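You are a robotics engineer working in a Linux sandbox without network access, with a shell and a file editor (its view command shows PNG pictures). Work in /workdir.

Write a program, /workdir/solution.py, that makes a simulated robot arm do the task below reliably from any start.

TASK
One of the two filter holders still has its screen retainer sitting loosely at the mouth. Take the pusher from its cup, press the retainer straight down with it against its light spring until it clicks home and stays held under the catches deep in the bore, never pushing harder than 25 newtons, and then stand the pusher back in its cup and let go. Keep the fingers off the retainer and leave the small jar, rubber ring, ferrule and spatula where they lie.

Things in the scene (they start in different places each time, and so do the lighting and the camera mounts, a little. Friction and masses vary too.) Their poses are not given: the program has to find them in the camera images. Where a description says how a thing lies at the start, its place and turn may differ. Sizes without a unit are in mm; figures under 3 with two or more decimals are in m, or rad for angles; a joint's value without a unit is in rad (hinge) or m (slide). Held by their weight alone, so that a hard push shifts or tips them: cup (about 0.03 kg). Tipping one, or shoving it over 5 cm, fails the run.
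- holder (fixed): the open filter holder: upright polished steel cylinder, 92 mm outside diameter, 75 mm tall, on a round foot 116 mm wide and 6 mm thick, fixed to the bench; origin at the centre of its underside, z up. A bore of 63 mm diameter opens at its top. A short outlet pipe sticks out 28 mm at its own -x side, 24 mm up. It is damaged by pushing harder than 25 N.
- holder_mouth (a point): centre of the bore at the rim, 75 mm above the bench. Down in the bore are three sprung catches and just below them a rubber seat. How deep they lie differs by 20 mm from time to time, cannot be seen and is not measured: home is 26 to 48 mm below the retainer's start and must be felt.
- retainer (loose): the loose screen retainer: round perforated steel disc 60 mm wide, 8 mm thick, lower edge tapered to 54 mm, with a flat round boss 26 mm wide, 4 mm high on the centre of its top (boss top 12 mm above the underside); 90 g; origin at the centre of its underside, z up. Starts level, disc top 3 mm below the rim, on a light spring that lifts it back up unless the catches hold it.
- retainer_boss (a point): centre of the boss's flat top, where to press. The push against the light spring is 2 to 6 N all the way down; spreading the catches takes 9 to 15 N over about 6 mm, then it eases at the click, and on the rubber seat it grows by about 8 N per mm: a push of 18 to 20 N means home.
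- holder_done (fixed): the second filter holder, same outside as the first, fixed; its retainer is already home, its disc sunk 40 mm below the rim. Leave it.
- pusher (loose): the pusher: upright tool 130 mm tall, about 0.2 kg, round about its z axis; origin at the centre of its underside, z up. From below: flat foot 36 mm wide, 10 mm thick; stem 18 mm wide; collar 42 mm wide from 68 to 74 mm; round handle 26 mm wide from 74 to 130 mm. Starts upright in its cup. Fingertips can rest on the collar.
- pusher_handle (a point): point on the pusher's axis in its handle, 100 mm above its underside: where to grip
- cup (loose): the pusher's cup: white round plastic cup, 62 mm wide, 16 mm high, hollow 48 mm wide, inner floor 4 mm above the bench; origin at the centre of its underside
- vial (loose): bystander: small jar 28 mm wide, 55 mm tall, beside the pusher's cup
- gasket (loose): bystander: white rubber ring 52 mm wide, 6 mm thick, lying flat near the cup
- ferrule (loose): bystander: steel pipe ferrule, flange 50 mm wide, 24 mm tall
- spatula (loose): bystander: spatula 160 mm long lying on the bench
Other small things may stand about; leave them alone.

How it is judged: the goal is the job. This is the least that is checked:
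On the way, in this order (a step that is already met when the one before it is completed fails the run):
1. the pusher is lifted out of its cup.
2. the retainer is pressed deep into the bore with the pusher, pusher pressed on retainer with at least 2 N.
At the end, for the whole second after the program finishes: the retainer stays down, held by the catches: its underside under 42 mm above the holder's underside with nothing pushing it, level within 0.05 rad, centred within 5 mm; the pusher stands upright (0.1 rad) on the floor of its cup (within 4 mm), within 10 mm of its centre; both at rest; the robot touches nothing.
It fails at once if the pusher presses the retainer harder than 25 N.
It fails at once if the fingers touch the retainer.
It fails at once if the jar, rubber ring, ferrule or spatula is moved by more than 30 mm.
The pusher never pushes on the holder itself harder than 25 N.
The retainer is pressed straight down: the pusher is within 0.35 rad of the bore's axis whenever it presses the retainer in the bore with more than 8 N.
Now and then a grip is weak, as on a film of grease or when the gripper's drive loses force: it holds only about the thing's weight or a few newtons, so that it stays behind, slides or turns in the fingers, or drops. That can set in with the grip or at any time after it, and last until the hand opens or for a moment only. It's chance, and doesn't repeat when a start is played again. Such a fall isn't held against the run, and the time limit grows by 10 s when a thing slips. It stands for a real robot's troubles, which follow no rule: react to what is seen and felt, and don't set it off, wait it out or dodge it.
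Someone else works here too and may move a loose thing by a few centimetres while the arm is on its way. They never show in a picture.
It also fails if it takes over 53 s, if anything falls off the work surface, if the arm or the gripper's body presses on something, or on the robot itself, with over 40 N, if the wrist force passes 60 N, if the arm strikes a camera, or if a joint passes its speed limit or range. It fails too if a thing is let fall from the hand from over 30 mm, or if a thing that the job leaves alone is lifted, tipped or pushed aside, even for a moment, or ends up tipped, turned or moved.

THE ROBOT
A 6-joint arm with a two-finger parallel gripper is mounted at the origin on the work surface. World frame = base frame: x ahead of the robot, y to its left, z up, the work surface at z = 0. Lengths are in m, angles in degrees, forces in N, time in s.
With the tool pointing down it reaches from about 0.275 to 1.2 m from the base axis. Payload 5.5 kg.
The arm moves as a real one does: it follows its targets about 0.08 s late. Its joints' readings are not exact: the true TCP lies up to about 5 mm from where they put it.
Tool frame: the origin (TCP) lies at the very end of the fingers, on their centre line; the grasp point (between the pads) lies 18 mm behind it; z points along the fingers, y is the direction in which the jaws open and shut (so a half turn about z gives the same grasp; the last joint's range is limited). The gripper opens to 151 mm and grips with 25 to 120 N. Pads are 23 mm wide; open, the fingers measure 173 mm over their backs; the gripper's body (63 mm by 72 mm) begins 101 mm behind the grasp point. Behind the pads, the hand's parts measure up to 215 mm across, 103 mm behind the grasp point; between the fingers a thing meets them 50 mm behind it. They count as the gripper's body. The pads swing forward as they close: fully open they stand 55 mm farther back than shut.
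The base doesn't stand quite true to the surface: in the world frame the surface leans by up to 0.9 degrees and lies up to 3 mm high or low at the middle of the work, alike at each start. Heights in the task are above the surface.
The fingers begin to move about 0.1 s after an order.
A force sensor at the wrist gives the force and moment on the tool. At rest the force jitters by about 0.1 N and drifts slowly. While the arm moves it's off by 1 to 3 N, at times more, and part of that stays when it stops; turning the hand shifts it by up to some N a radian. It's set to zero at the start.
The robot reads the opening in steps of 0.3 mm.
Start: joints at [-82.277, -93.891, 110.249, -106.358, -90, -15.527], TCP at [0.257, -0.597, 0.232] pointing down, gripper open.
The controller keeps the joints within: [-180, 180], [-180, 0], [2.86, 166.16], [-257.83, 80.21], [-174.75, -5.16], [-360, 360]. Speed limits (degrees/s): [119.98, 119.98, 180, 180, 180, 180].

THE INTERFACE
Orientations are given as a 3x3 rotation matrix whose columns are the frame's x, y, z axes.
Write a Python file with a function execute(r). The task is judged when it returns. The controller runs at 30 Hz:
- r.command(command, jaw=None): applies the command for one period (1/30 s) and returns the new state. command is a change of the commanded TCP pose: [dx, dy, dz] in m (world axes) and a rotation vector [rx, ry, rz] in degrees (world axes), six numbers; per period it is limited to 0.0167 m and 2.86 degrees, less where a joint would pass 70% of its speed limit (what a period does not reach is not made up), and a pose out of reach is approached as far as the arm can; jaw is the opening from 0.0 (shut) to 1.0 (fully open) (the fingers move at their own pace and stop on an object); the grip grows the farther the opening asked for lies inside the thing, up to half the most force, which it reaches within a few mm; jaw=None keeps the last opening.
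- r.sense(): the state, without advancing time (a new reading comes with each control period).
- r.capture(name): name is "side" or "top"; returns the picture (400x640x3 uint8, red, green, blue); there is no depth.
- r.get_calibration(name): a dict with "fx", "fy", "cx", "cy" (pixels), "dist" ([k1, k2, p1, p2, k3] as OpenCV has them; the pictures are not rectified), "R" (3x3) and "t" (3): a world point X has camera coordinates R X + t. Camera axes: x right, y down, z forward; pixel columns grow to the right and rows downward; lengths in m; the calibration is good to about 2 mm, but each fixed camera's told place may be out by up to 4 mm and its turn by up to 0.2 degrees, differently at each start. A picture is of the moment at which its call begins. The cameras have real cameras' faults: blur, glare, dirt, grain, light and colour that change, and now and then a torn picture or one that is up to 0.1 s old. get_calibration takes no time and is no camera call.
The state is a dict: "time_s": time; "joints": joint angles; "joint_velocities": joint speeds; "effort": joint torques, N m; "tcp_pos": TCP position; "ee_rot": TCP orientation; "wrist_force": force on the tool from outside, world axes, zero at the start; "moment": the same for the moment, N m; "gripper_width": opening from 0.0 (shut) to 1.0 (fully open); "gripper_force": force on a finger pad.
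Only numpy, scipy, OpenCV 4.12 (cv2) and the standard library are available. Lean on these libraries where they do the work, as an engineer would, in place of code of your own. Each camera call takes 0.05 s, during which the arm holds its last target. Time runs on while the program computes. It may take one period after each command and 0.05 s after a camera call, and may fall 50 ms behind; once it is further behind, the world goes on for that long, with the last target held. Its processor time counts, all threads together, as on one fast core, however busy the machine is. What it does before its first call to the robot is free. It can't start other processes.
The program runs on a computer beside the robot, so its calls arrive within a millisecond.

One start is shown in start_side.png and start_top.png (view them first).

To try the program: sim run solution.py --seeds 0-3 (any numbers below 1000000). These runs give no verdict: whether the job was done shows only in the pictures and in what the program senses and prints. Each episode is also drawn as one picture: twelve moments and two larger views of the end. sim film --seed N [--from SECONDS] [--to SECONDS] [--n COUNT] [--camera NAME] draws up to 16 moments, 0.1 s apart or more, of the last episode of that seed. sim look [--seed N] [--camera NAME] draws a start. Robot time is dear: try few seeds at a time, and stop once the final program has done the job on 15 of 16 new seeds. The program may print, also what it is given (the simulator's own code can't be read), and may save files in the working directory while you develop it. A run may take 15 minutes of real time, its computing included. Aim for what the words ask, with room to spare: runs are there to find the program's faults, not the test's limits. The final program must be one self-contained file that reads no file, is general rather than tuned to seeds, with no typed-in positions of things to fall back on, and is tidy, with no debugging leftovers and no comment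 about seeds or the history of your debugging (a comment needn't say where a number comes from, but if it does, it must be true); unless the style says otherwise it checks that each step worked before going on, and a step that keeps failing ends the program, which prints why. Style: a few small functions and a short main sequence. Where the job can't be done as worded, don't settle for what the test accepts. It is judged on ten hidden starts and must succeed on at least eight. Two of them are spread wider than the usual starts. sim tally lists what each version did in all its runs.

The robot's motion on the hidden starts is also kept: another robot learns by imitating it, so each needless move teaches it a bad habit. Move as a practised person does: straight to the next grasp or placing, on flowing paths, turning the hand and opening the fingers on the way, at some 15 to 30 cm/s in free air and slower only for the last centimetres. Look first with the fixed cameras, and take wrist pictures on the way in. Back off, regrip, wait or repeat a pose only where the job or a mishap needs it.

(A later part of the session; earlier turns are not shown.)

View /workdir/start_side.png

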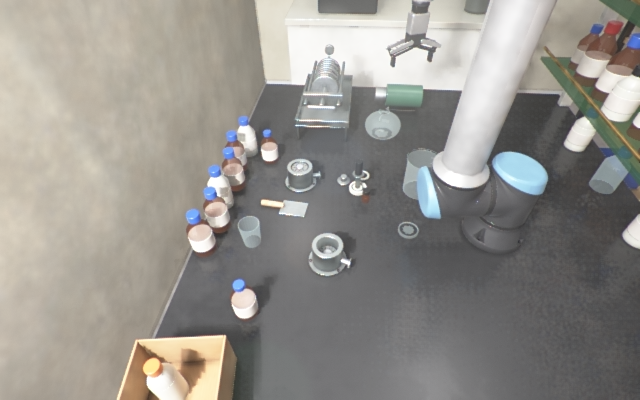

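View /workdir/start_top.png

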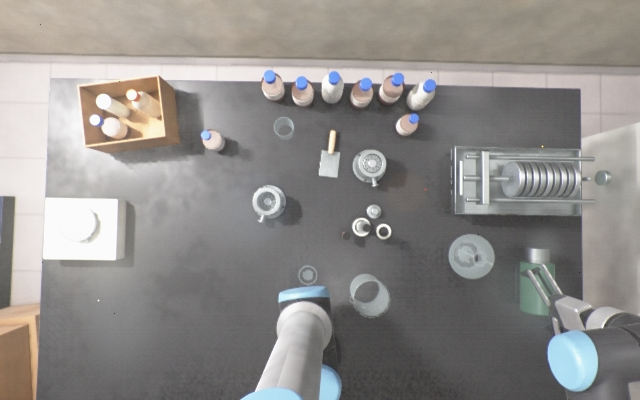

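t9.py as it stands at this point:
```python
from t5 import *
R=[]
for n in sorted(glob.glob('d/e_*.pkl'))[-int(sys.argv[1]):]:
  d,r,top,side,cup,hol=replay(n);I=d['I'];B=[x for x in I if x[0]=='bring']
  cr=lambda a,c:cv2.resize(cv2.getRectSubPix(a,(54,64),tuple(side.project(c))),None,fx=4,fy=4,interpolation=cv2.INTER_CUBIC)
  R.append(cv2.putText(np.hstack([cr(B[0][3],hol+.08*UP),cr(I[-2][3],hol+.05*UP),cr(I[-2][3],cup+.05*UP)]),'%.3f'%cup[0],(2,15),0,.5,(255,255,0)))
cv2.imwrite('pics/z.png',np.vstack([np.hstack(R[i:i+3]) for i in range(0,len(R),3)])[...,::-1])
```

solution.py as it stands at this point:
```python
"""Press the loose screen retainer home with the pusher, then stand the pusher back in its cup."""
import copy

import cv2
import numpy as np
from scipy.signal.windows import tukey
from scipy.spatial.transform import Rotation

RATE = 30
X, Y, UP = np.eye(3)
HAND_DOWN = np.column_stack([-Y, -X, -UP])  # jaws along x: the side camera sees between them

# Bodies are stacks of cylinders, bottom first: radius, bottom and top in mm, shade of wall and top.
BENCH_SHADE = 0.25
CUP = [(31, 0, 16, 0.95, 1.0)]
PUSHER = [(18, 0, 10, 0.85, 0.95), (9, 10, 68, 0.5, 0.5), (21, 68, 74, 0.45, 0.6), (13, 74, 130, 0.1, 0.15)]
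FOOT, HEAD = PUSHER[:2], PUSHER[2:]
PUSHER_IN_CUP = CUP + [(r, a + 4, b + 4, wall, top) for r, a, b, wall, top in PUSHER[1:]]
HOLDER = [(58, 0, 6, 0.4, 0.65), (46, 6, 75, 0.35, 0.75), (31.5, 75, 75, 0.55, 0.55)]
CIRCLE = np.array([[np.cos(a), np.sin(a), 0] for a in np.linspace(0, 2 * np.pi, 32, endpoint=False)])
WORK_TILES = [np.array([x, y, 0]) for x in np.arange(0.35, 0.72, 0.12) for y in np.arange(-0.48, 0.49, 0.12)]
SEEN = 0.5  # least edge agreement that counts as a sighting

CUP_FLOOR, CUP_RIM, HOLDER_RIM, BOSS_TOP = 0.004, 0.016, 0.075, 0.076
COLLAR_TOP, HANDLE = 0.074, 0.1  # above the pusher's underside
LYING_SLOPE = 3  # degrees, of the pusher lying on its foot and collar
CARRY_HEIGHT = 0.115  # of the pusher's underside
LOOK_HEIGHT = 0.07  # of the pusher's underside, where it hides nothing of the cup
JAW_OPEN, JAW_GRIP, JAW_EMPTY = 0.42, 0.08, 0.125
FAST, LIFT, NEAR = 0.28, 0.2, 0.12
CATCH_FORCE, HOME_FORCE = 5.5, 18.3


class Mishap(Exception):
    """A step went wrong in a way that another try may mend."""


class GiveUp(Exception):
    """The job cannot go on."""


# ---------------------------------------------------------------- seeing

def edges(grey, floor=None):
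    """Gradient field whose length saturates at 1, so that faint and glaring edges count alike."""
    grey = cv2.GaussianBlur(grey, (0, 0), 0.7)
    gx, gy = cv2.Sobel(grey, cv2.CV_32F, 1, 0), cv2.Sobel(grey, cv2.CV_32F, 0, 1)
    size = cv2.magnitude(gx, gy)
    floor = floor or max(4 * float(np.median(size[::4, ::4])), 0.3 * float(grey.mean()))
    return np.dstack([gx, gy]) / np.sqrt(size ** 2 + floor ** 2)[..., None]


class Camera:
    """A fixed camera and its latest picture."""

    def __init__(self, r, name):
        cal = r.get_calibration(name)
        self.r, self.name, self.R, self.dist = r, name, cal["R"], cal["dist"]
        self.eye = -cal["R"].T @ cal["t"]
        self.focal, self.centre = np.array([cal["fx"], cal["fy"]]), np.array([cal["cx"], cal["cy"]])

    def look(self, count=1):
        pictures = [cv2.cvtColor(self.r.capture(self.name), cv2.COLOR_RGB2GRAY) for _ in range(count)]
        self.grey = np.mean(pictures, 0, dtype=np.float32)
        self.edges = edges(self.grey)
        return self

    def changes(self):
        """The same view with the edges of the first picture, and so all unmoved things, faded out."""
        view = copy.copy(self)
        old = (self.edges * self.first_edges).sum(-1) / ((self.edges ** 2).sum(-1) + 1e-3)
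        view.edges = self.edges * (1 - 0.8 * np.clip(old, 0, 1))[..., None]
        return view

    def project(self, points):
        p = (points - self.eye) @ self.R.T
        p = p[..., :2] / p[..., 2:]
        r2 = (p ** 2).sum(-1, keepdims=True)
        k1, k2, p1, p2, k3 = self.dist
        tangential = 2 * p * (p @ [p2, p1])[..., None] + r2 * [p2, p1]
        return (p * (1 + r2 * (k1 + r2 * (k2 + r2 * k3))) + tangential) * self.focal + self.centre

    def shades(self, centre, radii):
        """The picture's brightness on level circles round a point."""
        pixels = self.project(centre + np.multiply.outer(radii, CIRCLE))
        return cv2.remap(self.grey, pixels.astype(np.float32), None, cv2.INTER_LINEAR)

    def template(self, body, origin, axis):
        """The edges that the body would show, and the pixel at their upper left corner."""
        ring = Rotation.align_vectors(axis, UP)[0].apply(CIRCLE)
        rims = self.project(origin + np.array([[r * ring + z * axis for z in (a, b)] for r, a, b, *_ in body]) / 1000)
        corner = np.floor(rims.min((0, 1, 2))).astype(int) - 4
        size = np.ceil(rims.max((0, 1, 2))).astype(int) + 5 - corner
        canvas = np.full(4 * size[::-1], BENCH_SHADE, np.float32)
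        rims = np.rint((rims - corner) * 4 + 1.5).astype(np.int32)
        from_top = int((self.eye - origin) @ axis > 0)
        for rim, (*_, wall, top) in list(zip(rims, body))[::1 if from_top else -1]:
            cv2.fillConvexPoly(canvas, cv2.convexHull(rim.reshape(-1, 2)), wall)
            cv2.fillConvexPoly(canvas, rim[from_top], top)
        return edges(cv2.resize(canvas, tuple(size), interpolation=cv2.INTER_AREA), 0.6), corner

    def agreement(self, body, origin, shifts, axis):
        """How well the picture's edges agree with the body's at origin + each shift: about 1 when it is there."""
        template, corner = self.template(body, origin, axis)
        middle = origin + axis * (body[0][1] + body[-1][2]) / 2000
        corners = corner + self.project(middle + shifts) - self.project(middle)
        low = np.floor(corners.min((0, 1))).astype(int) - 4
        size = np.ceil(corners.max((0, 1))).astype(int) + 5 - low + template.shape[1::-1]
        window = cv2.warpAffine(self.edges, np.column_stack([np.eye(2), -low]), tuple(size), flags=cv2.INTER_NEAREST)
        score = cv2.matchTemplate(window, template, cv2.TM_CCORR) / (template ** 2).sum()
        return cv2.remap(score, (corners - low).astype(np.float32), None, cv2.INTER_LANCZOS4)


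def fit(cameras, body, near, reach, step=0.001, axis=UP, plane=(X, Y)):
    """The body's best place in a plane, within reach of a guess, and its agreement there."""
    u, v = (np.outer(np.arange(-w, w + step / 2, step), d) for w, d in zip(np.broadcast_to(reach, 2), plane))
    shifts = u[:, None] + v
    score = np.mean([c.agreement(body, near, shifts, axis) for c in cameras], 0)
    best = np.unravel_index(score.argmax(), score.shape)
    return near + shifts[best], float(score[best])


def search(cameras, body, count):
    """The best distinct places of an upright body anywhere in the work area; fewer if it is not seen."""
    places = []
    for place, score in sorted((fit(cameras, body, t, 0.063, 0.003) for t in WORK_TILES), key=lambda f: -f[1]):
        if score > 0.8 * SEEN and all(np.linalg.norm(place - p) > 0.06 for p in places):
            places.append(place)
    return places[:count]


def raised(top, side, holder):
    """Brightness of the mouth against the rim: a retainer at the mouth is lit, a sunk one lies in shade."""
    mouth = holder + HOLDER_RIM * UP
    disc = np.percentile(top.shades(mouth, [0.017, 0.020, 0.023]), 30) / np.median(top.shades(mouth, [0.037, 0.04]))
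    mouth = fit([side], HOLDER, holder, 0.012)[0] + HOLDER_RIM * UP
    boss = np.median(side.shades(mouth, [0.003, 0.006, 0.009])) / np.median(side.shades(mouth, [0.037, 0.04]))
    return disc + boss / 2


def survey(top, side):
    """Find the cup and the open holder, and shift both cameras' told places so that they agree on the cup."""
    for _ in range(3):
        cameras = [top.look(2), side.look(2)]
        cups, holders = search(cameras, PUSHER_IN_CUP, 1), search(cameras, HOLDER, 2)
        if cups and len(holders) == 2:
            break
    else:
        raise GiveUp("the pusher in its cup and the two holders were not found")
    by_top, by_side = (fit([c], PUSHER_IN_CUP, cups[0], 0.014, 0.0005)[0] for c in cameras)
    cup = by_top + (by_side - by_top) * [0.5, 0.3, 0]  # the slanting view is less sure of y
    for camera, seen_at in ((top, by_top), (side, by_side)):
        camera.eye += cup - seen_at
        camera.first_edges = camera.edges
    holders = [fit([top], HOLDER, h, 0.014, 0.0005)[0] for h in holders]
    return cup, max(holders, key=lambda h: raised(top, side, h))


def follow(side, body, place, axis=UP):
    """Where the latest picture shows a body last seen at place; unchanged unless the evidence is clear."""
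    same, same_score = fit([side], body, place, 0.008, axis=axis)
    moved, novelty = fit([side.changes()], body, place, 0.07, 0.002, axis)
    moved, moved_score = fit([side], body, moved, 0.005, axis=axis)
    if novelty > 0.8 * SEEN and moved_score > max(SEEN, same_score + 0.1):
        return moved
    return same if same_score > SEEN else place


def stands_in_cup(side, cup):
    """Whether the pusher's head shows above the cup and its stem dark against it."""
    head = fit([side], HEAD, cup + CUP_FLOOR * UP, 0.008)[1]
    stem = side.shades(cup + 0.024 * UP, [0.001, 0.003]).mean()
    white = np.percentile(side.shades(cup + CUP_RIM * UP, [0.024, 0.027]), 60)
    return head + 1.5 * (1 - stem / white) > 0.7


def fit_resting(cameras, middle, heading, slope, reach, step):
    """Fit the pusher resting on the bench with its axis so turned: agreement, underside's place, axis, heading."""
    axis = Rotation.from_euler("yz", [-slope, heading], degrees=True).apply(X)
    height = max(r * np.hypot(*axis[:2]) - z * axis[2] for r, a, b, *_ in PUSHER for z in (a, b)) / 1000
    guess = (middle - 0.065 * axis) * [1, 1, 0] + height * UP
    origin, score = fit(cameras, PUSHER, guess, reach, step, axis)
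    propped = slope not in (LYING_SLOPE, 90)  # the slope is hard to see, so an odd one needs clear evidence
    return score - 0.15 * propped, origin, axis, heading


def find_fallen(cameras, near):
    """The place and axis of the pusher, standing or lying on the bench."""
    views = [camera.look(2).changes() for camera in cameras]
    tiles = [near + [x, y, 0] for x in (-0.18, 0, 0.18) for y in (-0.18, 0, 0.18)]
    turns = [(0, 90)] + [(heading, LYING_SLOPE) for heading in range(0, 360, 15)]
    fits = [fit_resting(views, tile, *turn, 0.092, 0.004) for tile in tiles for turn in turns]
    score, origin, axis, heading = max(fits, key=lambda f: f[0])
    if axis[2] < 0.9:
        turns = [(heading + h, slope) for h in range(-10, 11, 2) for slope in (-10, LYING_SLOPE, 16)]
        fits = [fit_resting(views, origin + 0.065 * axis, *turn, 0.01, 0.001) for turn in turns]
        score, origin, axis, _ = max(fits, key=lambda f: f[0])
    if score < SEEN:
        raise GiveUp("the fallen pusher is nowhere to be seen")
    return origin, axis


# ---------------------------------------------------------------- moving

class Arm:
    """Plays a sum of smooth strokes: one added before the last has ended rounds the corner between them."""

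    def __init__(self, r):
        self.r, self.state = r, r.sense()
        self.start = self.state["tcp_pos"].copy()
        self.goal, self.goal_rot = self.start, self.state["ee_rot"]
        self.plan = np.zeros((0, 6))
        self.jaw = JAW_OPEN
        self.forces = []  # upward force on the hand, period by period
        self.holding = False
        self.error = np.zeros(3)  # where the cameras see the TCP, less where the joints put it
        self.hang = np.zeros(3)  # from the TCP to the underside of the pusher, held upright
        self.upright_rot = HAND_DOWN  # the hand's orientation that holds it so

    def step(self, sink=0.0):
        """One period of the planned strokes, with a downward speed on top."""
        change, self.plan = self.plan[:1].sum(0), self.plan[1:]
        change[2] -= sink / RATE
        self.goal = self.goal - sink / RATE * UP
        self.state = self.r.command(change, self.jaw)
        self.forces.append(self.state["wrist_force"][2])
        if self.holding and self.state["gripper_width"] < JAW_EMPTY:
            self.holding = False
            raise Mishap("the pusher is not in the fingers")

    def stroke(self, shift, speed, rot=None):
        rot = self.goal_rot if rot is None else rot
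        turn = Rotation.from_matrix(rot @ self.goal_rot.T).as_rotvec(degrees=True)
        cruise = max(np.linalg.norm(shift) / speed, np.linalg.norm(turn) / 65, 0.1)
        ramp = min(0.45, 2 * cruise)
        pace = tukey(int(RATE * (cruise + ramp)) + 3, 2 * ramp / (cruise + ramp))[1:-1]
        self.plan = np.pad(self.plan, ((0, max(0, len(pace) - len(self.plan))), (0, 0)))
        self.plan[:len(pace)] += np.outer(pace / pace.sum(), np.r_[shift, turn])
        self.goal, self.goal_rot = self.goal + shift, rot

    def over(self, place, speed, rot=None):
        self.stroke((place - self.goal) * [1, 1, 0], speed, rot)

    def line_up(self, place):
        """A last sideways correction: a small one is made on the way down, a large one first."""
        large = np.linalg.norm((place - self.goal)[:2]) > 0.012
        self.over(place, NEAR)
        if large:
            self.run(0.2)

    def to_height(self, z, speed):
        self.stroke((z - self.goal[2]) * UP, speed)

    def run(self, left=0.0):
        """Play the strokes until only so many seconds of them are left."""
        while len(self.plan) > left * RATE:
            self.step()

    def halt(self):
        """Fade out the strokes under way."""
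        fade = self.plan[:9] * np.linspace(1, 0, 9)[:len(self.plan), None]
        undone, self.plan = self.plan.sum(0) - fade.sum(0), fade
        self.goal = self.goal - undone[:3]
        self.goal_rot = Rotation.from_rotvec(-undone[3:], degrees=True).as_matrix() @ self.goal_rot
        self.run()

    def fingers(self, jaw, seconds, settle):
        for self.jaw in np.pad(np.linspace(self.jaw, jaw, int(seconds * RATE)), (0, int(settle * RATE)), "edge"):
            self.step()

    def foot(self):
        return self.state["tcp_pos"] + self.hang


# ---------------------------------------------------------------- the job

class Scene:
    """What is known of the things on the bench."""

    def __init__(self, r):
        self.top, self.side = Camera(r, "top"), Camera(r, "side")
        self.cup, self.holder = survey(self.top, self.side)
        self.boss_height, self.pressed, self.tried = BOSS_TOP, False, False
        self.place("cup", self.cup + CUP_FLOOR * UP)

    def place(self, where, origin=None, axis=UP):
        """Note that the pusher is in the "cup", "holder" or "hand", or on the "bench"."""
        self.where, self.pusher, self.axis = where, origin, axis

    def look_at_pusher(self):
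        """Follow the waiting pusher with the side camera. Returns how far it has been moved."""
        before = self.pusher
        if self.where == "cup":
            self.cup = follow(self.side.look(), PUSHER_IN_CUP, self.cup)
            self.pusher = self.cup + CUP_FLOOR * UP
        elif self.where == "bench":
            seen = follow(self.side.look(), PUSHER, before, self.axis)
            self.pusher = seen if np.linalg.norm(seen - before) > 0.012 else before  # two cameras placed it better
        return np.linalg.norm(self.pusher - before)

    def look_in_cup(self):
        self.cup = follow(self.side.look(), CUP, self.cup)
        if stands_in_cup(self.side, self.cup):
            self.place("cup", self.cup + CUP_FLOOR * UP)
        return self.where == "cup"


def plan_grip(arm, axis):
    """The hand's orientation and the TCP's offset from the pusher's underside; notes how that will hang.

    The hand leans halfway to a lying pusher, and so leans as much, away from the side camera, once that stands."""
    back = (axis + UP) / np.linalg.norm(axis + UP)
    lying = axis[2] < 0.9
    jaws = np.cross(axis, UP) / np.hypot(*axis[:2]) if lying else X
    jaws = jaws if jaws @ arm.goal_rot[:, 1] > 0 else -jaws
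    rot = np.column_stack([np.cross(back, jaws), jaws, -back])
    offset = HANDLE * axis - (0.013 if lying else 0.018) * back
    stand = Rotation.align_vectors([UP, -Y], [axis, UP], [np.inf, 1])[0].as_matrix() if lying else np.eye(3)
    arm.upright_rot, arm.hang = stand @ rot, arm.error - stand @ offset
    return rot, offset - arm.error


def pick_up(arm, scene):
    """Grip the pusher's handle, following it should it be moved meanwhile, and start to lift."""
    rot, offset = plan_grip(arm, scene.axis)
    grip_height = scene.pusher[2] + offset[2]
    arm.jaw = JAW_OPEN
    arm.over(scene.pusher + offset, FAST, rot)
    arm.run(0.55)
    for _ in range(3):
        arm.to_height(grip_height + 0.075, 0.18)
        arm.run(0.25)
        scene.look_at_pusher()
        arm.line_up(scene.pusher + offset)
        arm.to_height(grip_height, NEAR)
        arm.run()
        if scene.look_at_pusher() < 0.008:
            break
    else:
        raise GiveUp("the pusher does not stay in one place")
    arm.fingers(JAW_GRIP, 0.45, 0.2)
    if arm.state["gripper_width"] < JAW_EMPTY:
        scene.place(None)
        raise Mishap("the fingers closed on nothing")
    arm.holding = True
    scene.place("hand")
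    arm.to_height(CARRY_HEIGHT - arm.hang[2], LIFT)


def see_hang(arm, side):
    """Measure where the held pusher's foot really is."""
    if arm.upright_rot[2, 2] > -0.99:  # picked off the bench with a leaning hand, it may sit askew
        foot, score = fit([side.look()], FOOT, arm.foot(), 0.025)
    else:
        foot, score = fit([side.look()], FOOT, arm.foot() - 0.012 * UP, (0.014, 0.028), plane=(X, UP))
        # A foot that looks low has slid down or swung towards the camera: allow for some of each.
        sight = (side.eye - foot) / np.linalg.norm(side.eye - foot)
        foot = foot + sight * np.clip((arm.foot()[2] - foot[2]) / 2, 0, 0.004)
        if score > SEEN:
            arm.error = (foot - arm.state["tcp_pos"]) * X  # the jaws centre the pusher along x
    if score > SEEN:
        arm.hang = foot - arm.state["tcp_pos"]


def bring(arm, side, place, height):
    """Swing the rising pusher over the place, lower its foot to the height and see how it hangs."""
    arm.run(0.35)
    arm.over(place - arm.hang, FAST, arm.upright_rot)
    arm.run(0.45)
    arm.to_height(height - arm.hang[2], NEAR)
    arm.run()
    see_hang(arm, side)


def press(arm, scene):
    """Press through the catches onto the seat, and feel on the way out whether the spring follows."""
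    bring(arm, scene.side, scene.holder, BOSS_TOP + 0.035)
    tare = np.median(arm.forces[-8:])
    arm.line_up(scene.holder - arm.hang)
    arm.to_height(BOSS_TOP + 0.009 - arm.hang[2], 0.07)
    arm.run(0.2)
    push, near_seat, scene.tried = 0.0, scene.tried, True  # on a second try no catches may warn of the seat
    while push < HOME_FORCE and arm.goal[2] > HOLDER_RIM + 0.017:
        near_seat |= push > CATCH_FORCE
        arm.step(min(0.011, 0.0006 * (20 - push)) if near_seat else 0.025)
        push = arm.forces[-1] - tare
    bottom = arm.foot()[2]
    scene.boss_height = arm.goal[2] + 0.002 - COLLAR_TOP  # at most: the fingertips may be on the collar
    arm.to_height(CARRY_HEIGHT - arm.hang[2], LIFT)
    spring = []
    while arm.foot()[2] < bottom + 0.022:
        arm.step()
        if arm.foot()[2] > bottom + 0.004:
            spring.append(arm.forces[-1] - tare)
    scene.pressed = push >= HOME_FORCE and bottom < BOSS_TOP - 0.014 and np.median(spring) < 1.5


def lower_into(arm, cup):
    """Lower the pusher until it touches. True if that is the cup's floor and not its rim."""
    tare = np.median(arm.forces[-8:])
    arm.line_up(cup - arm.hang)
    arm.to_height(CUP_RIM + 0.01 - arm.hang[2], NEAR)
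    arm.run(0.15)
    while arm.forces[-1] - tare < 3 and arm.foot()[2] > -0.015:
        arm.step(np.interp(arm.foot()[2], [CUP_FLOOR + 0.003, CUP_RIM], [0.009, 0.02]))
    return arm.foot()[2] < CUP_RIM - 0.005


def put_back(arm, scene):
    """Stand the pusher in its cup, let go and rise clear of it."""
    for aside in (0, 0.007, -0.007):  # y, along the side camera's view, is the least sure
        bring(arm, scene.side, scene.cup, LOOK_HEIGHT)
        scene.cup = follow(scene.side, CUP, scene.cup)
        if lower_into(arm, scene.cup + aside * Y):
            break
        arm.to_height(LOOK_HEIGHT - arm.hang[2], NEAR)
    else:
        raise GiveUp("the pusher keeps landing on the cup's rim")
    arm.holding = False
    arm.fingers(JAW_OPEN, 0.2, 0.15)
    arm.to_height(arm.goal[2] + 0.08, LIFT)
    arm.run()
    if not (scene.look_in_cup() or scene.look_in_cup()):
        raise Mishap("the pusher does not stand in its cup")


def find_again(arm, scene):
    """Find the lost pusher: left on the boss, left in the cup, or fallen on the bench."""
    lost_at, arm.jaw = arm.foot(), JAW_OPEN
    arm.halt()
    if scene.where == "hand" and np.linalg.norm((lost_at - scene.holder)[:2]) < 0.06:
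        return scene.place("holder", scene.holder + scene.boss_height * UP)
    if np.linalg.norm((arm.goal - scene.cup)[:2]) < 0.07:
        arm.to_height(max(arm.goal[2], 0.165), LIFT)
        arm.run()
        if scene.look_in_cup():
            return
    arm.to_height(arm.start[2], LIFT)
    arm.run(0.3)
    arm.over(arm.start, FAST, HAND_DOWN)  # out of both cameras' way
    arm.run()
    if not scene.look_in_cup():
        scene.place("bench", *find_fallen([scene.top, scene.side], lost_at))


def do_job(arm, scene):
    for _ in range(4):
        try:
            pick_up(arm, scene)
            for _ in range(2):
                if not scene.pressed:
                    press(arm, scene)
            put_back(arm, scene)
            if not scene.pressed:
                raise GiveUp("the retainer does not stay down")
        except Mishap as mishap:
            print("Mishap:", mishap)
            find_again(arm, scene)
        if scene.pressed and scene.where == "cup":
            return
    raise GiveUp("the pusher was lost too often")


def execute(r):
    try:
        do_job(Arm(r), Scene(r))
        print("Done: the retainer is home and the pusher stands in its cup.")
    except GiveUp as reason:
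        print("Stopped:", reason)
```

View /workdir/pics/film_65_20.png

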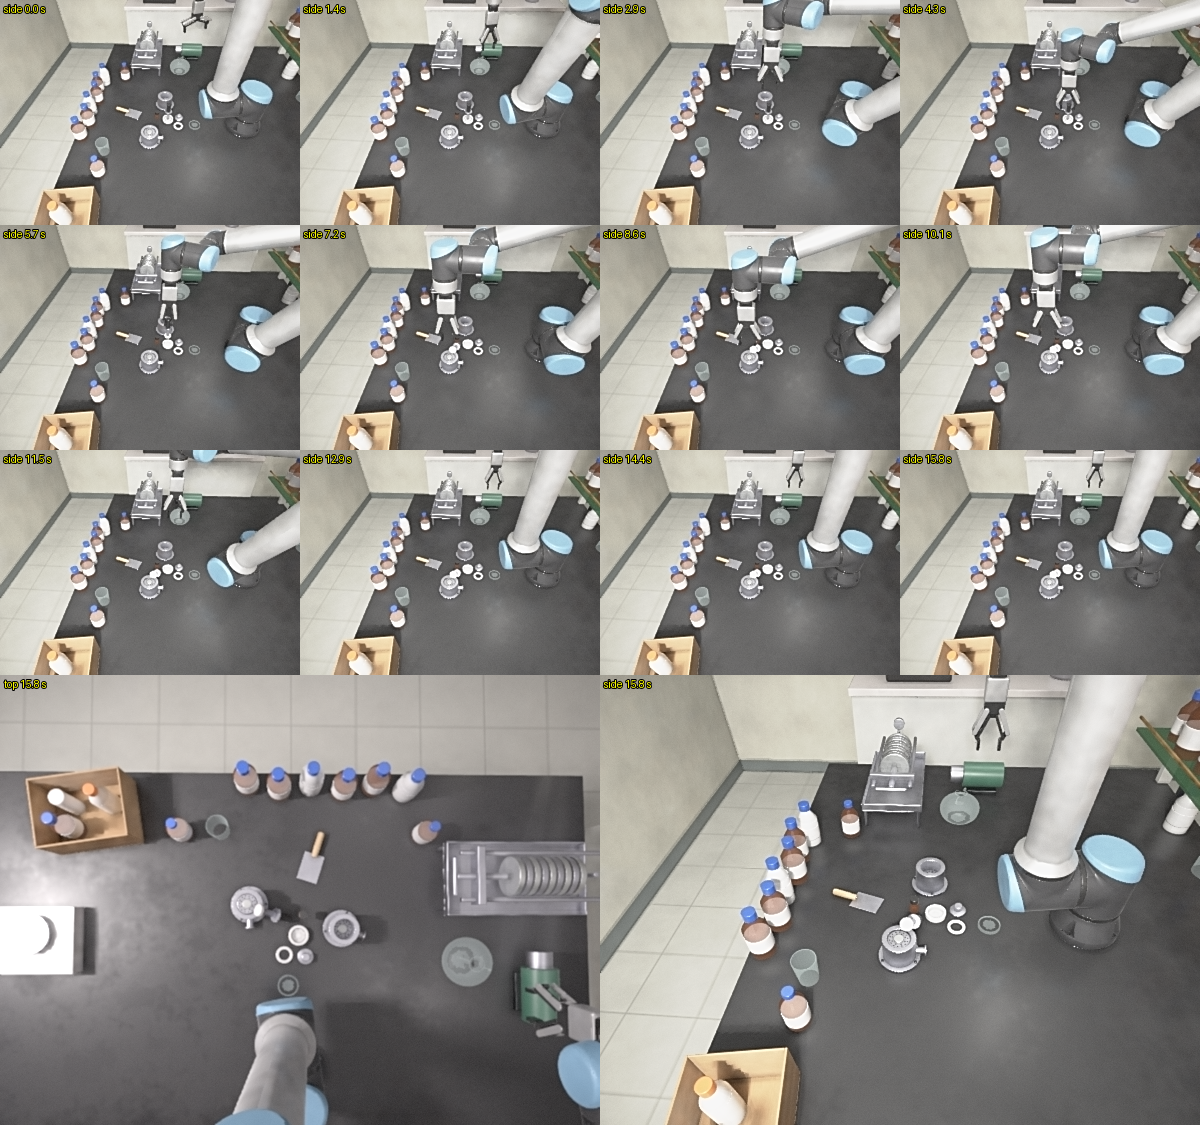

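```bash
cd /workdir; python3 - <<'E'
s=open('solution.py').read()
def rep(a,b):
    global s
    assert s.count(a)==1,a
    s=s.replace(a,b)
rep("    arm.over(scene.pusher + offset, FAST, rot)\n","    arm.over(scene.pusher + offset, 0.2 if scene.where == \"bench\" else FAST, rot)  # a leaning hand swings the base more\n")
rep('''    """Find the lost pusher: left on the boss, left in the cup, or fallen on the bench."""''','''    """Find the lost pusher in the cup or on the bench; lost at the holder, it is first felt for on the boss."""''')
rep('''        return scene.place("holder", scene.holder + scene.boss_height * UP)
''','''        scene.place("holder", scene.holder + scene.boss_height * UP)
        return
''')
rep('''"holder" or "hand", or on the "bench"."""''','''"holder" or "hand", on the "bench", or None: not known."""''')
rep('''        self.focal, self.centre = np.array([cal["fx"], cal["fy"]]), np.array([cal["cx"], cal["cy"]])
''','''        self.focal, self.centre = np.array([cal["fx"], cal["fy"]]), np.array([cal["cx"], cal["cy"]])
        self.grey = self.edges = self.first_edges = None
''')
open('solution.py','w').write(s)
E
awk 'length>120{print FILENAME": "FNR}' solution.py; wc -l solution.py; sed -n '1,40p;/the job$/,$p' solution.py
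sim run solution.py --seeds 2000-2007
```

```text
471 solution.py
"""Press the loose screen retainer home with the pusher, then stand the pusher back in its cup."""
import copy

import cv2
import numpy as np
from scipy.signal.windows import tukey
from scipy.spatial.transform import Rotation

RATE = 30
X, Y, UP = np.eye(3)
HAND_DOWN = np.column_stack([-Y, -X, -UP])  # jaws along x: the side camera sees between them

# Bodies are stacks of cylinders, bottom first: radius, bottom and top in mm, shade of wall and top.
BENCH_SHADE = 0.25
CUP = [(31, 0, 16, 0.95, 1.0)]
PUSHER = [(18, 0, 10, 0.85, 0.95), (9, 10, 68, 0.5, 0.5), (21, 68, 74, 0.45, 0.6), (13, 74, 130, 0.1, 0.15)]
FOOT, HEAD = PUSHER[:2], PUSHER[2:]
PUSHER_IN_CUP = CUP + [(r, a + 4, b + 4, wall, top) for r, a, b, wall, top in PUSHER[1:]]
HOLDER = [(58, 0, 6, 0.4, 0.65), (46, 6, 75, 0.35, 0.75), (31.5, 75, 75, 0.55, 0.55)]
CIRCLE = np.array([[np.cos(a), np.sin(a), 0] for a in np.linspace(0, 2 * np.pi, 32, endpoint=False)])
WORK_TILES = [np.array([x, y, 0]) for x in np.arange(0.35, 0.72, 0.12) for y in np.arange(-0.48, 0.49, 0.12)]
SEEN = 0.5  # least edge agreement that counts as a sighting

CUP_FLOOR, CUP_RIM, HOLDER_RIM, BOSS_TOP = 0.004, 0.016, 0.075, 0.076
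COLLAR_TOP, HANDLE = 0.074, 0.1  # above the pusher's underside
LYING_SLOPE = 3  # degrees, of the pusher lying on its foot and collar
CARRY_HEIGHT = 0.115  # of the pusher's underside
LOOK_HEIGHT = 0.07  # of the pusher's underside, where it hides nothing of the cup
JAW_OPEN, JAW_GRIP, JAW_EMPTY = 0.42, 0.08, 0.125
FAST, LIFT, NEAR = 0.28, 0.2, 0.12
CATCH_FORCE, HOME_FORCE = 5.5, 18.3


class Mishap(Exception):
    """A step went wrong in a way that another try may mend."""


class GiveUp(Exception):
    """The job cannot go on."""

# ---------------------------------------------------------------- the job

class Scene:
    """What is known of the things on the bench."""

    def __init__(self, r):
        self.top, self.side = Camera(r, "top"), Camera(r, "side")
        self.cup, self.holder = survey(self.top, self.side)
        self.boss_height, self.pressed, self.tried = BOSS_TOP, False, False
        self.place("cup", self.cup + CUP_FLOOR * UP)

    def place(self, where, origin=None, axis=UP):
        """Note that the pusher is in the "cup", "holder" or "hand", on the "bench", or None: not known."""
        self.where, self.pusher, self.axis = where, origin, axis

    def look_at_pusher(self):
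        """Follow the waiting pusher with the side camera. Returns how far it has been moved."""
        before = self.pusher
        if self.where == "cup":
            self.cup = follow(self.side.look(), PUSHER_IN_CUP, self.cup)
            self.pusher = self.cup + CUP_FLOOR * UP
        elif self.where == "bench":
            seen = follow(self.side.look(), PUSHER, before, self.axis)
            self.pusher = seen if np.linalg.norm(seen - before) > 0.012 else before  # two cameras placed it better
        return np.linalg.norm(self.pusher - before)

    def look_in_cup(self):
        self.cup = follow(self.side.look(), CUP, self.cup)
        if stands_in_cup(self.side, self.cup):
            self.place("cup", self.cup + CUP_FLOOR * UP)
        return self.where == "cup"


def plan_grip(arm, axis):
    """The hand's orientation and the TCP's offset from the pusher's underside; notes how that will hang.

    The hand leans halfway to a lying pusher, and so leans as much, away from the side camera, once that stands."""
    back = (axis + UP) / np.linalg.norm(axis + UP)
    lying = axis[2] < 0.9
    jaws = np.cross(axis, UP) / np.hypot(*axis[:2]) if lying else X
    jaws = jaws if jaws @ arm.goal_rot[:, 1] > 0 else -jaws
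    rot = np.column_stack([np.cross(back, jaws), jaws, -back])
    offset = HANDLE * axis - (0.013 if lying else 0.018) * back
    stand = Rotation.align_vectors([UP, -Y], [axis, UP], [np.inf, 1])[0].as_matrix() if lying else np.eye(3)
    arm.upright_rot, arm.hang = stand @ rot, arm.error - stand @ offset
    return rot, offset - arm.error


def pick_up(arm, scene):
    """Grip the pusher's handle, following it should it be moved meanwhile, and start to lift."""
    rot, offset = plan_grip(arm, scene.axis)
    grip_height = scene.pusher[2] + offset[2]
    arm.jaw = JAW_OPEN
    arm.over(scene.pusher + offset, 0.2 if scene.where == "bench" else FAST, rot)  # a leaning hand swings the base more
    arm.run(0.55)
    for _ in range(3):
        arm.to_height(grip_height + 0.075, 0.18)
        arm.run(0.25)
        scene.look_at_pusher()
        arm.line_up(scene.pusher + offset)
        arm.to_height(grip_height, NEAR)
        arm.run()
        if scene.look_at_pusher() < 0.008:
            break
    else:
        raise GiveUp("the pusher does not stay in one place")
    arm.fingers(JAW_GRIP, 0.45, 0.2)
    if arm.state["gripper_width"] < JAW_EMPTY:
        scene.place(None)
        raise Mishap("the fingers closed on nothing")
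    arm.holding = True
    scene.place("hand")
    arm.to_height(CARRY_HEIGHT - arm.hang[2], LIFT)


def see_hang(arm, side):
    """Measure where the held pusher's foot really is."""
    if arm.upright_rot[2, 2] > -0.99:  # picked off the bench with a leaning hand, it may sit askew
        foot, score = fit([side.look()], FOOT, arm.foot(), 0.025)
    else:
        foot, score = fit([side.look()], FOOT, arm.foot() - 0.012 * UP, (0.014, 0.028), plane=(X, UP))
        # A foot that looks low has slid down or swung towards the camera: allow for some of each.
        sight = (side.eye - foot) / np.linalg.norm(side.eye - foot)
        foot = foot + sight * np.clip((arm.foot()[2] - foot[2]) / 2, 0, 0.004)
        if score > SEEN:
            arm.error = (foot - arm.state["tcp_pos"]) * X  # the jaws centre the pusher along x
    if score > SEEN:
        arm.hang = foot - arm.state["tcp_pos"]


def bring(arm, side, place, height):
    """Swing the rising pusher over the place, lower its foot to the height and see how it hangs."""
    arm.run(0.35)
    arm.over(place - arm.hang, FAST, arm.upright_rot)
    arm.run(0.45)
    arm.to_height(height - arm.hang[2], NEAR)
    arm.run()
    see_hang(arm, side)


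def press(arm, scene):
    """Press through the catches onto the seat, and feel on the way out whether the spring follows."""
    bring(arm, scene.side, scene.holder, BOSS_TOP + 0.035)
    tare = np.median(arm.forces[-8:])
    arm.line_up(scene.holder - arm.hang)
    arm.to_height(BOSS_TOP + 0.009 - arm.hang[2], 0.07)
    arm.run(0.2)
    push, near_seat, scene.tried = 0.0, scene.tried, True  # on a second try no catches may warn of the seat
    while push < HOME_FORCE and arm.goal[2] > HOLDER_RIM + 0.017:
        near_seat |= push > CATCH_FORCE
        arm.step(min(0.011, 0.0006 * (20 - push)) if near_seat else 0.025)
        push = arm.forces[-1] - tare
    bottom = arm.foot()[2]
    scene.boss_height = arm.goal[2] + 0.002 - COLLAR_TOP  # at most: the fingertips may be on the collar
    arm.to_height(CARRY_HEIGHT - arm.hang[2], LIFT)
    spring = []
    while arm.foot()[2] < bottom + 0.022:
        arm.step()
        if arm.foot()[2] > bottom + 0.004:
            spring.append(arm.forces[-1] - tare)
    scene.pressed = push >= HOME_FORCE and bottom < BOSS_TOP - 0.014 and np.median(spring) < 1.5


def lower_into(arm, cup):
    """Lower the pusher until it touches. True if that is the cup's floor and not its rim."""
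    tare = np.median(arm.forces[-8:])
    arm.line_up(cup - arm.hang)
    arm.to_height(CUP_RIM + 0.01 - arm.hang[2], NEAR)
    arm.run(0.15)
    while arm.forces[-1] - tare < 3 and arm.foot()[2] > -0.015:
        arm.step(np.interp(arm.foot()[2], [CUP_FLOOR + 0.003, CUP_RIM], [0.009, 0.02]))
    return arm.foot()[2] < CUP_RIM - 0.005


def put_back(arm, scene):
    """Stand the pusher in its cup, let go and rise clear of it."""
    for aside in (0, 0.007, -0.007):  # y, along the side camera's view, is the least sure
        bring(arm, scene.side, scene.cup, LOOK_HEIGHT)
        scene.cup = follow(scene.side, CUP, scene.cup)
        if lower_into(arm, scene.cup + aside * Y):
            break
        arm.to_height(LOOK_HEIGHT - arm.hang[2], NEAR)
    else:
        raise GiveUp("the pusher keeps landing on the cup's rim")
    arm.holding = False
    arm.fingers(JAW_OPEN, 0.2, 0.15)
    arm.to_height(arm.goal[2] + 0.08, LIFT)
    arm.run()
    if not (scene.look_in_cup() or scene.look_in_cup()):
        raise Mishap("the pusher does not stand in its cup")


def find_again(arm, scene):
    """Find the lost pusher in the cup or on the bench; lost at the holder, it is first felt for on the boss."""
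    lost_at, arm.jaw = arm.foot(), JAW_OPEN
    arm.halt()
    if scene.where == "hand" and np.linalg.norm((lost_at - scene.holder)[:2]) < 0.06:
        scene.place("holder", scene.holder + scene.boss_height * UP)
        return
    if np.linalg.norm((arm.goal - scene.cup)[:2]) < 0.07:
        arm.to_height(max(arm.goal[2], 0.165), LIFT)
        arm.run()
        if scene.look_in_cup():
            return
    arm.to_height(arm.start[2], LIFT)
    arm.run(0.3)
    arm.over(arm.start, FAST, HAND_DOWN)  # out of both cameras' way
    arm.run()
    if not scene.look_in_cup():
        scene.place("bench", *find_fallen([scene.top, scene.side], lost_at))


def do_job(arm, scene):
    for _ in range(4):
        try:
            pick_up(arm, scene)
            for _ in range(2):
                if not scene.pressed:
                    press(arm, scene)
            put_back(arm, scene)
            if not scene.pressed:
                raise GiveUp("the retainer does not stay down")
        except Mishap as mishap:
            print("Mishap:", mishap)
            find_again(arm, scene)
        if scene.pressed and scene.where == "cup":
            return
    raise GiveUp("the pusher was lost too often")


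def execute(r):
    try:
        do_job(Arm(r), Scene(r))
        print("Done: the retainer is home and the pusher stands in its cup.")
    except GiveUp as reason:
        print("Stopped:", reason)
seed 2000: ran (18.7 s, 0.25 s of it while the program computed)
  peaks (forces smoothed over 0.04 s; joint_speed as a share of its limit): {'wrist_N': 16.21, 'joint_speed': 0.26}
  printed:
    Done: the retainer is home and the pusher stands in its cup.
seed 2001: ran (18.89 s, 0.24 s of it while the program computed)
  peaks (forces smoothed over 0.04 s; joint_speed as a share of its limit): {'wrist_N': 16.0, 'joint_speed': 0.28}
  printed:
    Done: the retainer is home and the pusher stands in its cup.
seed 2002: ran (18.17 s, 0.25 s of it while the program computed)
  peaks (forces smoothed over 0.04 s; joint_speed as a share of its limit): {'wrist_N': 16.75, 'joint_speed': 0.32}
  printed:
    Done: the retainer is home and the pusher stands in its cup.
seed 2003: ran (18.47 s, 0.23 s of it while the program computed)
  peaks (forces smoothed over 0.04 s; joint_speed as a share of its limit): {'wrist_N': 16.39, 'joint_speed': 0.28}
  printed:
    Done: the retainer is home and the pusher stands in its cup.
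seed 2004: ran (18.6 s, 0.22 s of it while the program computed)
  peaks (forces smoothed over 0.04 s; joint_speed as a share of its limit): {'wrist_N': 15.71, 'joint_speed': 0.24}
  printed:
    Done: the retainer is home and the pusher stands in its cup.
seed 2005: ran (18.12 s, 0.23 s of it while the program computed)
  peaks (forces smoothed over 0.04 s; joint_speed as a share of its limit): {'wrist_N': 16.16, 'joint_speed': 0.25}
  printed:
    Done: the retainer is home and the pusher stands in its cup.
seed 2006: ran (18.45 s, 0.23 s of it while the program computed)
  peaks (forces smoothed over 0.04 s; joint_speed as a share of its limit): {'wrist_N': 16.59, 'joint_speed': 0.27}
  printed:
    Done: the retainer is home and the pusher stands in its cup.
seed 2007: ran (18.51 s, 0.23 s of it while the program computed)
  peaks (forces smoothed over 0.04 s; joint_speed as a share of its limit): {'wrist_N': 16.1, 'joint_speed': 0.29}
  printed:
    Done: the retainer is home and the pusher stands in its cup.
seed 2000 drawn, picture: /workdir/pics/film_73_2000.png
seed 2001 drawn, picture: /workdir/pics/film_73_2001.png
seed 2002 drawn, picture: /workdir/pics/film_73_2002.png
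seed 2003 drawn, picture: /workdir/pics/film_73_2003.png
seed 2004 drawn, picture: /workdir/pics/film_73_2004.png
seed 2005 drawn, picture: /workdir/pics/film_73_2005.png
seed 2006 drawn, picture: /workdir/pics/film_73_2006.png
seed 2007 drawn, picture: /workdir/pics/film_73_2007.png
8 run
```

```bash
cd /workdir; sim run solution.py --seeds 2008-2015 | grep -v -e drawn -e printed; sim tally | tail -4; python3 - <<'E'
import cv2,glob,numpy as np
T=[]
for s in range(2000,2016):
    im=cv2.imread(sorted(glob.glob('pics/film_*_%d.png'%s))[-1])[675:,600:]
    T.append(cv2.putText(cv2.resize(im[150:400,200:440],None,fx=2,fy=2,interpolation=cv2.INTER_CUBIC),str(s),(4,20),0,.7,(0,255,255),2))
cv2.imwrite('pics/z.png',np.vstack([np.hstack(T[i:i+4]) for i in range(0,16,4)]))
E
```

View /workdir/pics/z.png

```text
seed 2008: ran (19.3 s, 0.15 s of it while the program computed)
  peaks (forces smoothed over 0.04 s; joint_speed as a share of its limit): {'wrist_N': 15.96, 'joint_speed': 0.3}
    Done: the retainer is home and the pusher stands in its cup.
seed 2009: ran (20.82 s, 0.24 s of it while the program computed)
  peaks (forces smoothed over 0.04 s; joint_speed as a share of its limit): {'wrist_N': 17.08, 'joint_speed': 0.27}
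    Done: the retainer is home and the pusher stands in its cup.
seed 2010: ran (20.03 s, 0.35 s of it while the program computed)
  peaks (forces smoothed over 0.04 s; joint_speed as a share of its limit): {'wrist_N': 16.37, 'joint_speed': 0.3}
    Done: the retainer is home and the pusher stands in its cup.
seed 2011: ran (18.19 s, 0.24 s of it while the program computed)
  peaks (forces smoothed over 0.04 s; joint_speed as a share of its limit): {'wrist_N': 16.85, 'joint_speed': 0.33}
    Done: the retainer is home and the pusher stands in its cup.
seed 2012: ran (18.46 s, 0.21 s of it while the program computed)
  peaks (forces smoothed over 0.04 s; joint_speed as a share of its limit): {'wrist_N': 16.71, 'joint_speed': 0.29}
    Done: the retainer is home and the pusher stands in its cup.
seed 2013: ran (19.23 s, 0.22 s of it while the program computed)
  peaks (forces smoothed over 0.04 s; joint_speed as a share of its limit): {'wrist_N': 15.89, 'joint_speed': 0.24}
    Done: the retainer is home and the pusher stands in its cup.
seed 2014: ran (18.15 s, 0.23 s of it while the program computed)
  peaks (forces smoothed over 0.04 s; joint_speed as a share of its limit): {'wrist_N': 16.08, 'joint_speed': 0.26}
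    Done: the retainer is home and the pusher stands in its cup.
seed 2015: ran (17.77 s, 0.22 s of it while the program computed)
  peaks (forces smoothed over 0.04 s; joint_speed as a share of its limit): {'wrist_N': 16.57, 'joint_speed': 0.33}
    Done: the retainer is home and the pusher stands in its cup.
8 run
version 10, dbg2.py: 2 runs, on seeds 18-19; peak wrist force 17 N, highest fall 5 mm, largest shift of a thing to be left alone 0 mm
version 11, dbg2.py: 2 runs, on seeds 18-19; peak wrist force 17 N, highest fall 5 mm, largest shift of a thing to be left alone 0 mm
version 12, dbg2.py: 3 runs, on seeds 20-22; peak wrist force 16 N, highest fall 80 mm, largest shift of a thing to be left alone 2 mm
version 13, solution.py as it stands: 16 runs, on seeds 2000-2015; peak wrist force 17 N, highest fall 0 mm, largest shift of a thing to be left alone 0 mm
```

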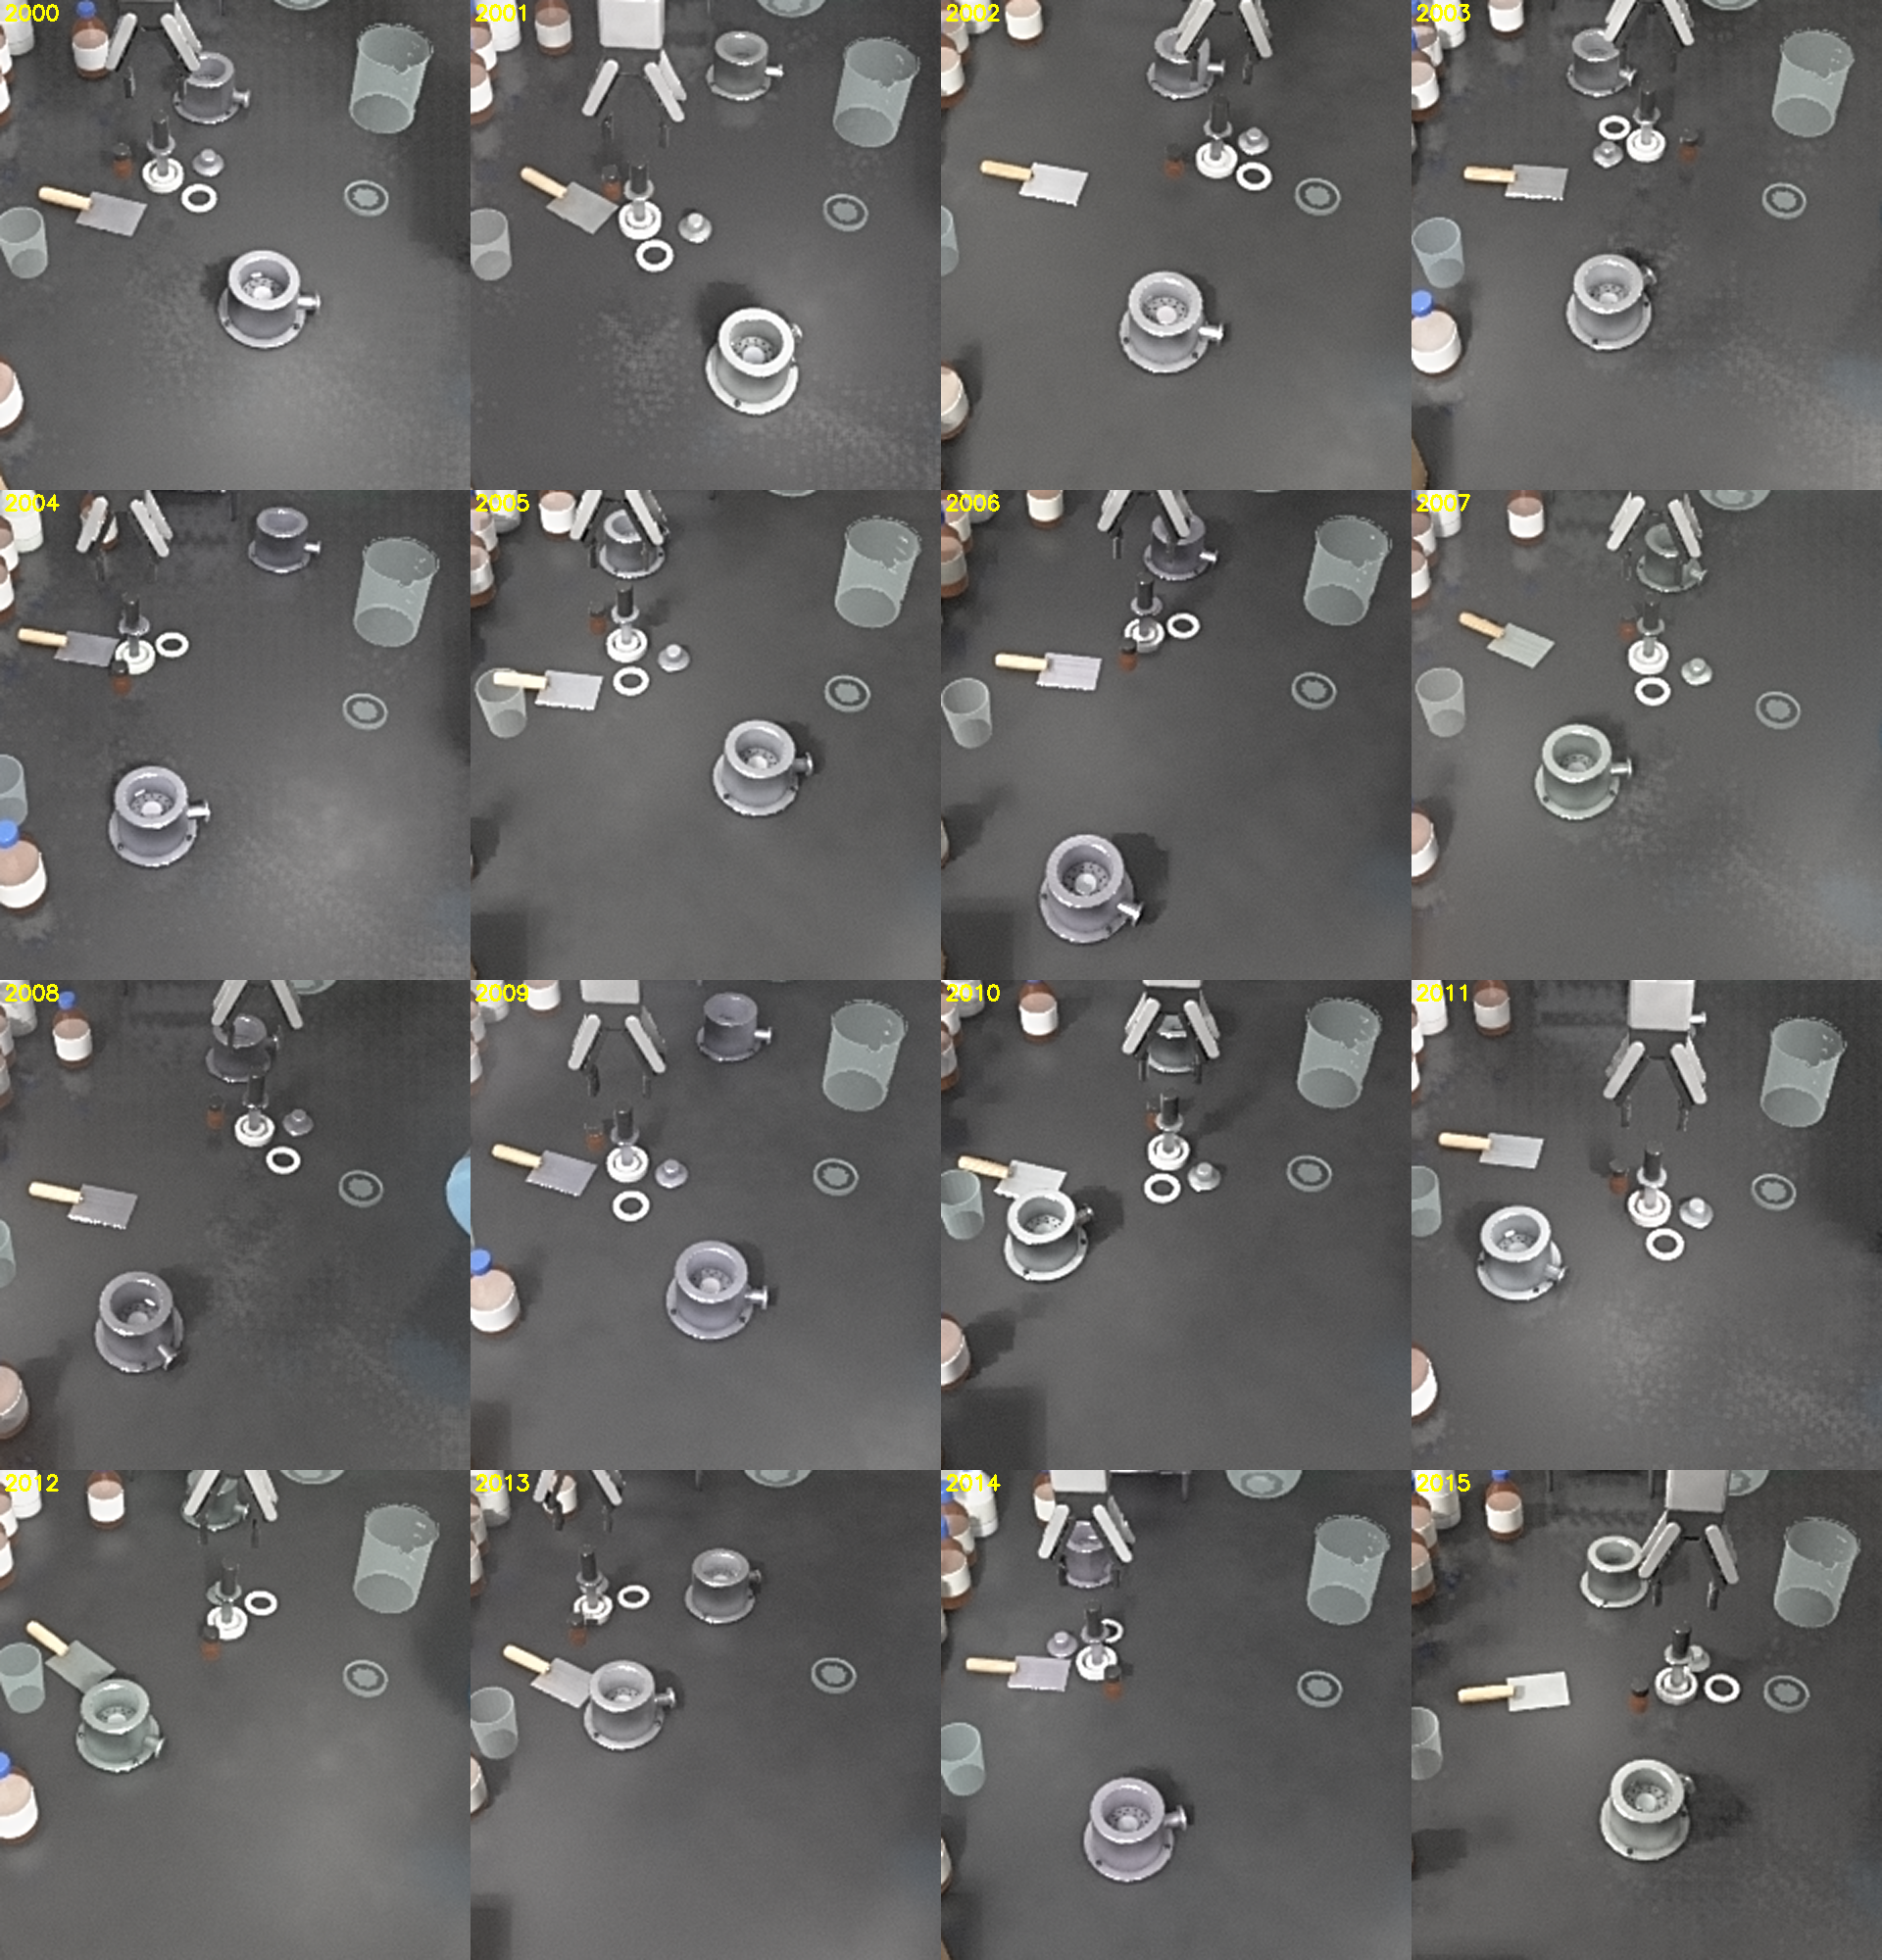

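```bash
cd /workdir; sim tally; mkdir -p dev; mv d dbg*.py e1.py grab.py hook.txt wrap.txt pl.py t[0-9]*.py util.py vis.py dev/; rm -rf __pycache__; ls
```

```text
versions 1-1: 24 runs
version 2, e1.py: 4 runs, on seeds 0-3; peak wrist force 17 N, highest fall 0 mm, largest shift of a thing to be left alone 0 mm
version 3, dbg.py: 8 runs, on seeds 4-11; peak wrist force 17 N, highest fall 0 mm, largest shift of a thing to be left alone 0 mm
version 4, dbg2.py: 4 runs, on seeds 12-15; peak wrist force 29 N, highest fall 70 mm, largest shift of a thing to be left alone 59 mm
version 5, dbg2.py: 3 runs, on seeds 12-14; peak wrist force 26 N, highest fall 80 mm, largest shift of a thing to be left alone 64 mm
version 6, dbg2.py: 1 runs, on seeds 16; peak wrist force 16 N, highest fall 0 mm, largest shift of a thing to be left alone 0 mm
version 7, dbg2.py: 1 runs, on seeds 17; peak wrist force 16 N, highest fall 0 mm, largest shift of a thing to be left alone 0 mm
version 8, dbg2.py: 1 runs, on seeds 16; peak wrist force 16 N, highest fall 0 mm, largest shift of a thing to be left alone 0 mm
version 9, dbg.py: 12 runs, on seeds 100-111; peak wrist force 17 N, highest fall 0 mm, largest shift of a thing to be left alone 0 mm
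version 10, dbg2.py: 2 runs, on seeds 18-19; peak wrist force 17 N, highest fall 5 mm, largest shift of a thing to be left alone 0 mm
version 11, dbg2.py: 2 runs, on seeds 18-19; peak wrist force 17 N, highest fall 5 mm, largest shift of a thing to be left alone 0 mm
version 12, dbg2.py: 3 runs, on seeds 20-22; peak wrist force 16 N, highest fall 80 mm, largest shift of a thing to be left alone 2 mm
version 13, solution.py as it stands: 16 runs, on seeds 2000-2015; peak wrist force 17 N, highest fall 0 mm, largest shift of a thing to be left alone 0 mm
dev
pics
solution.py
start_side.png
start_top.png
```

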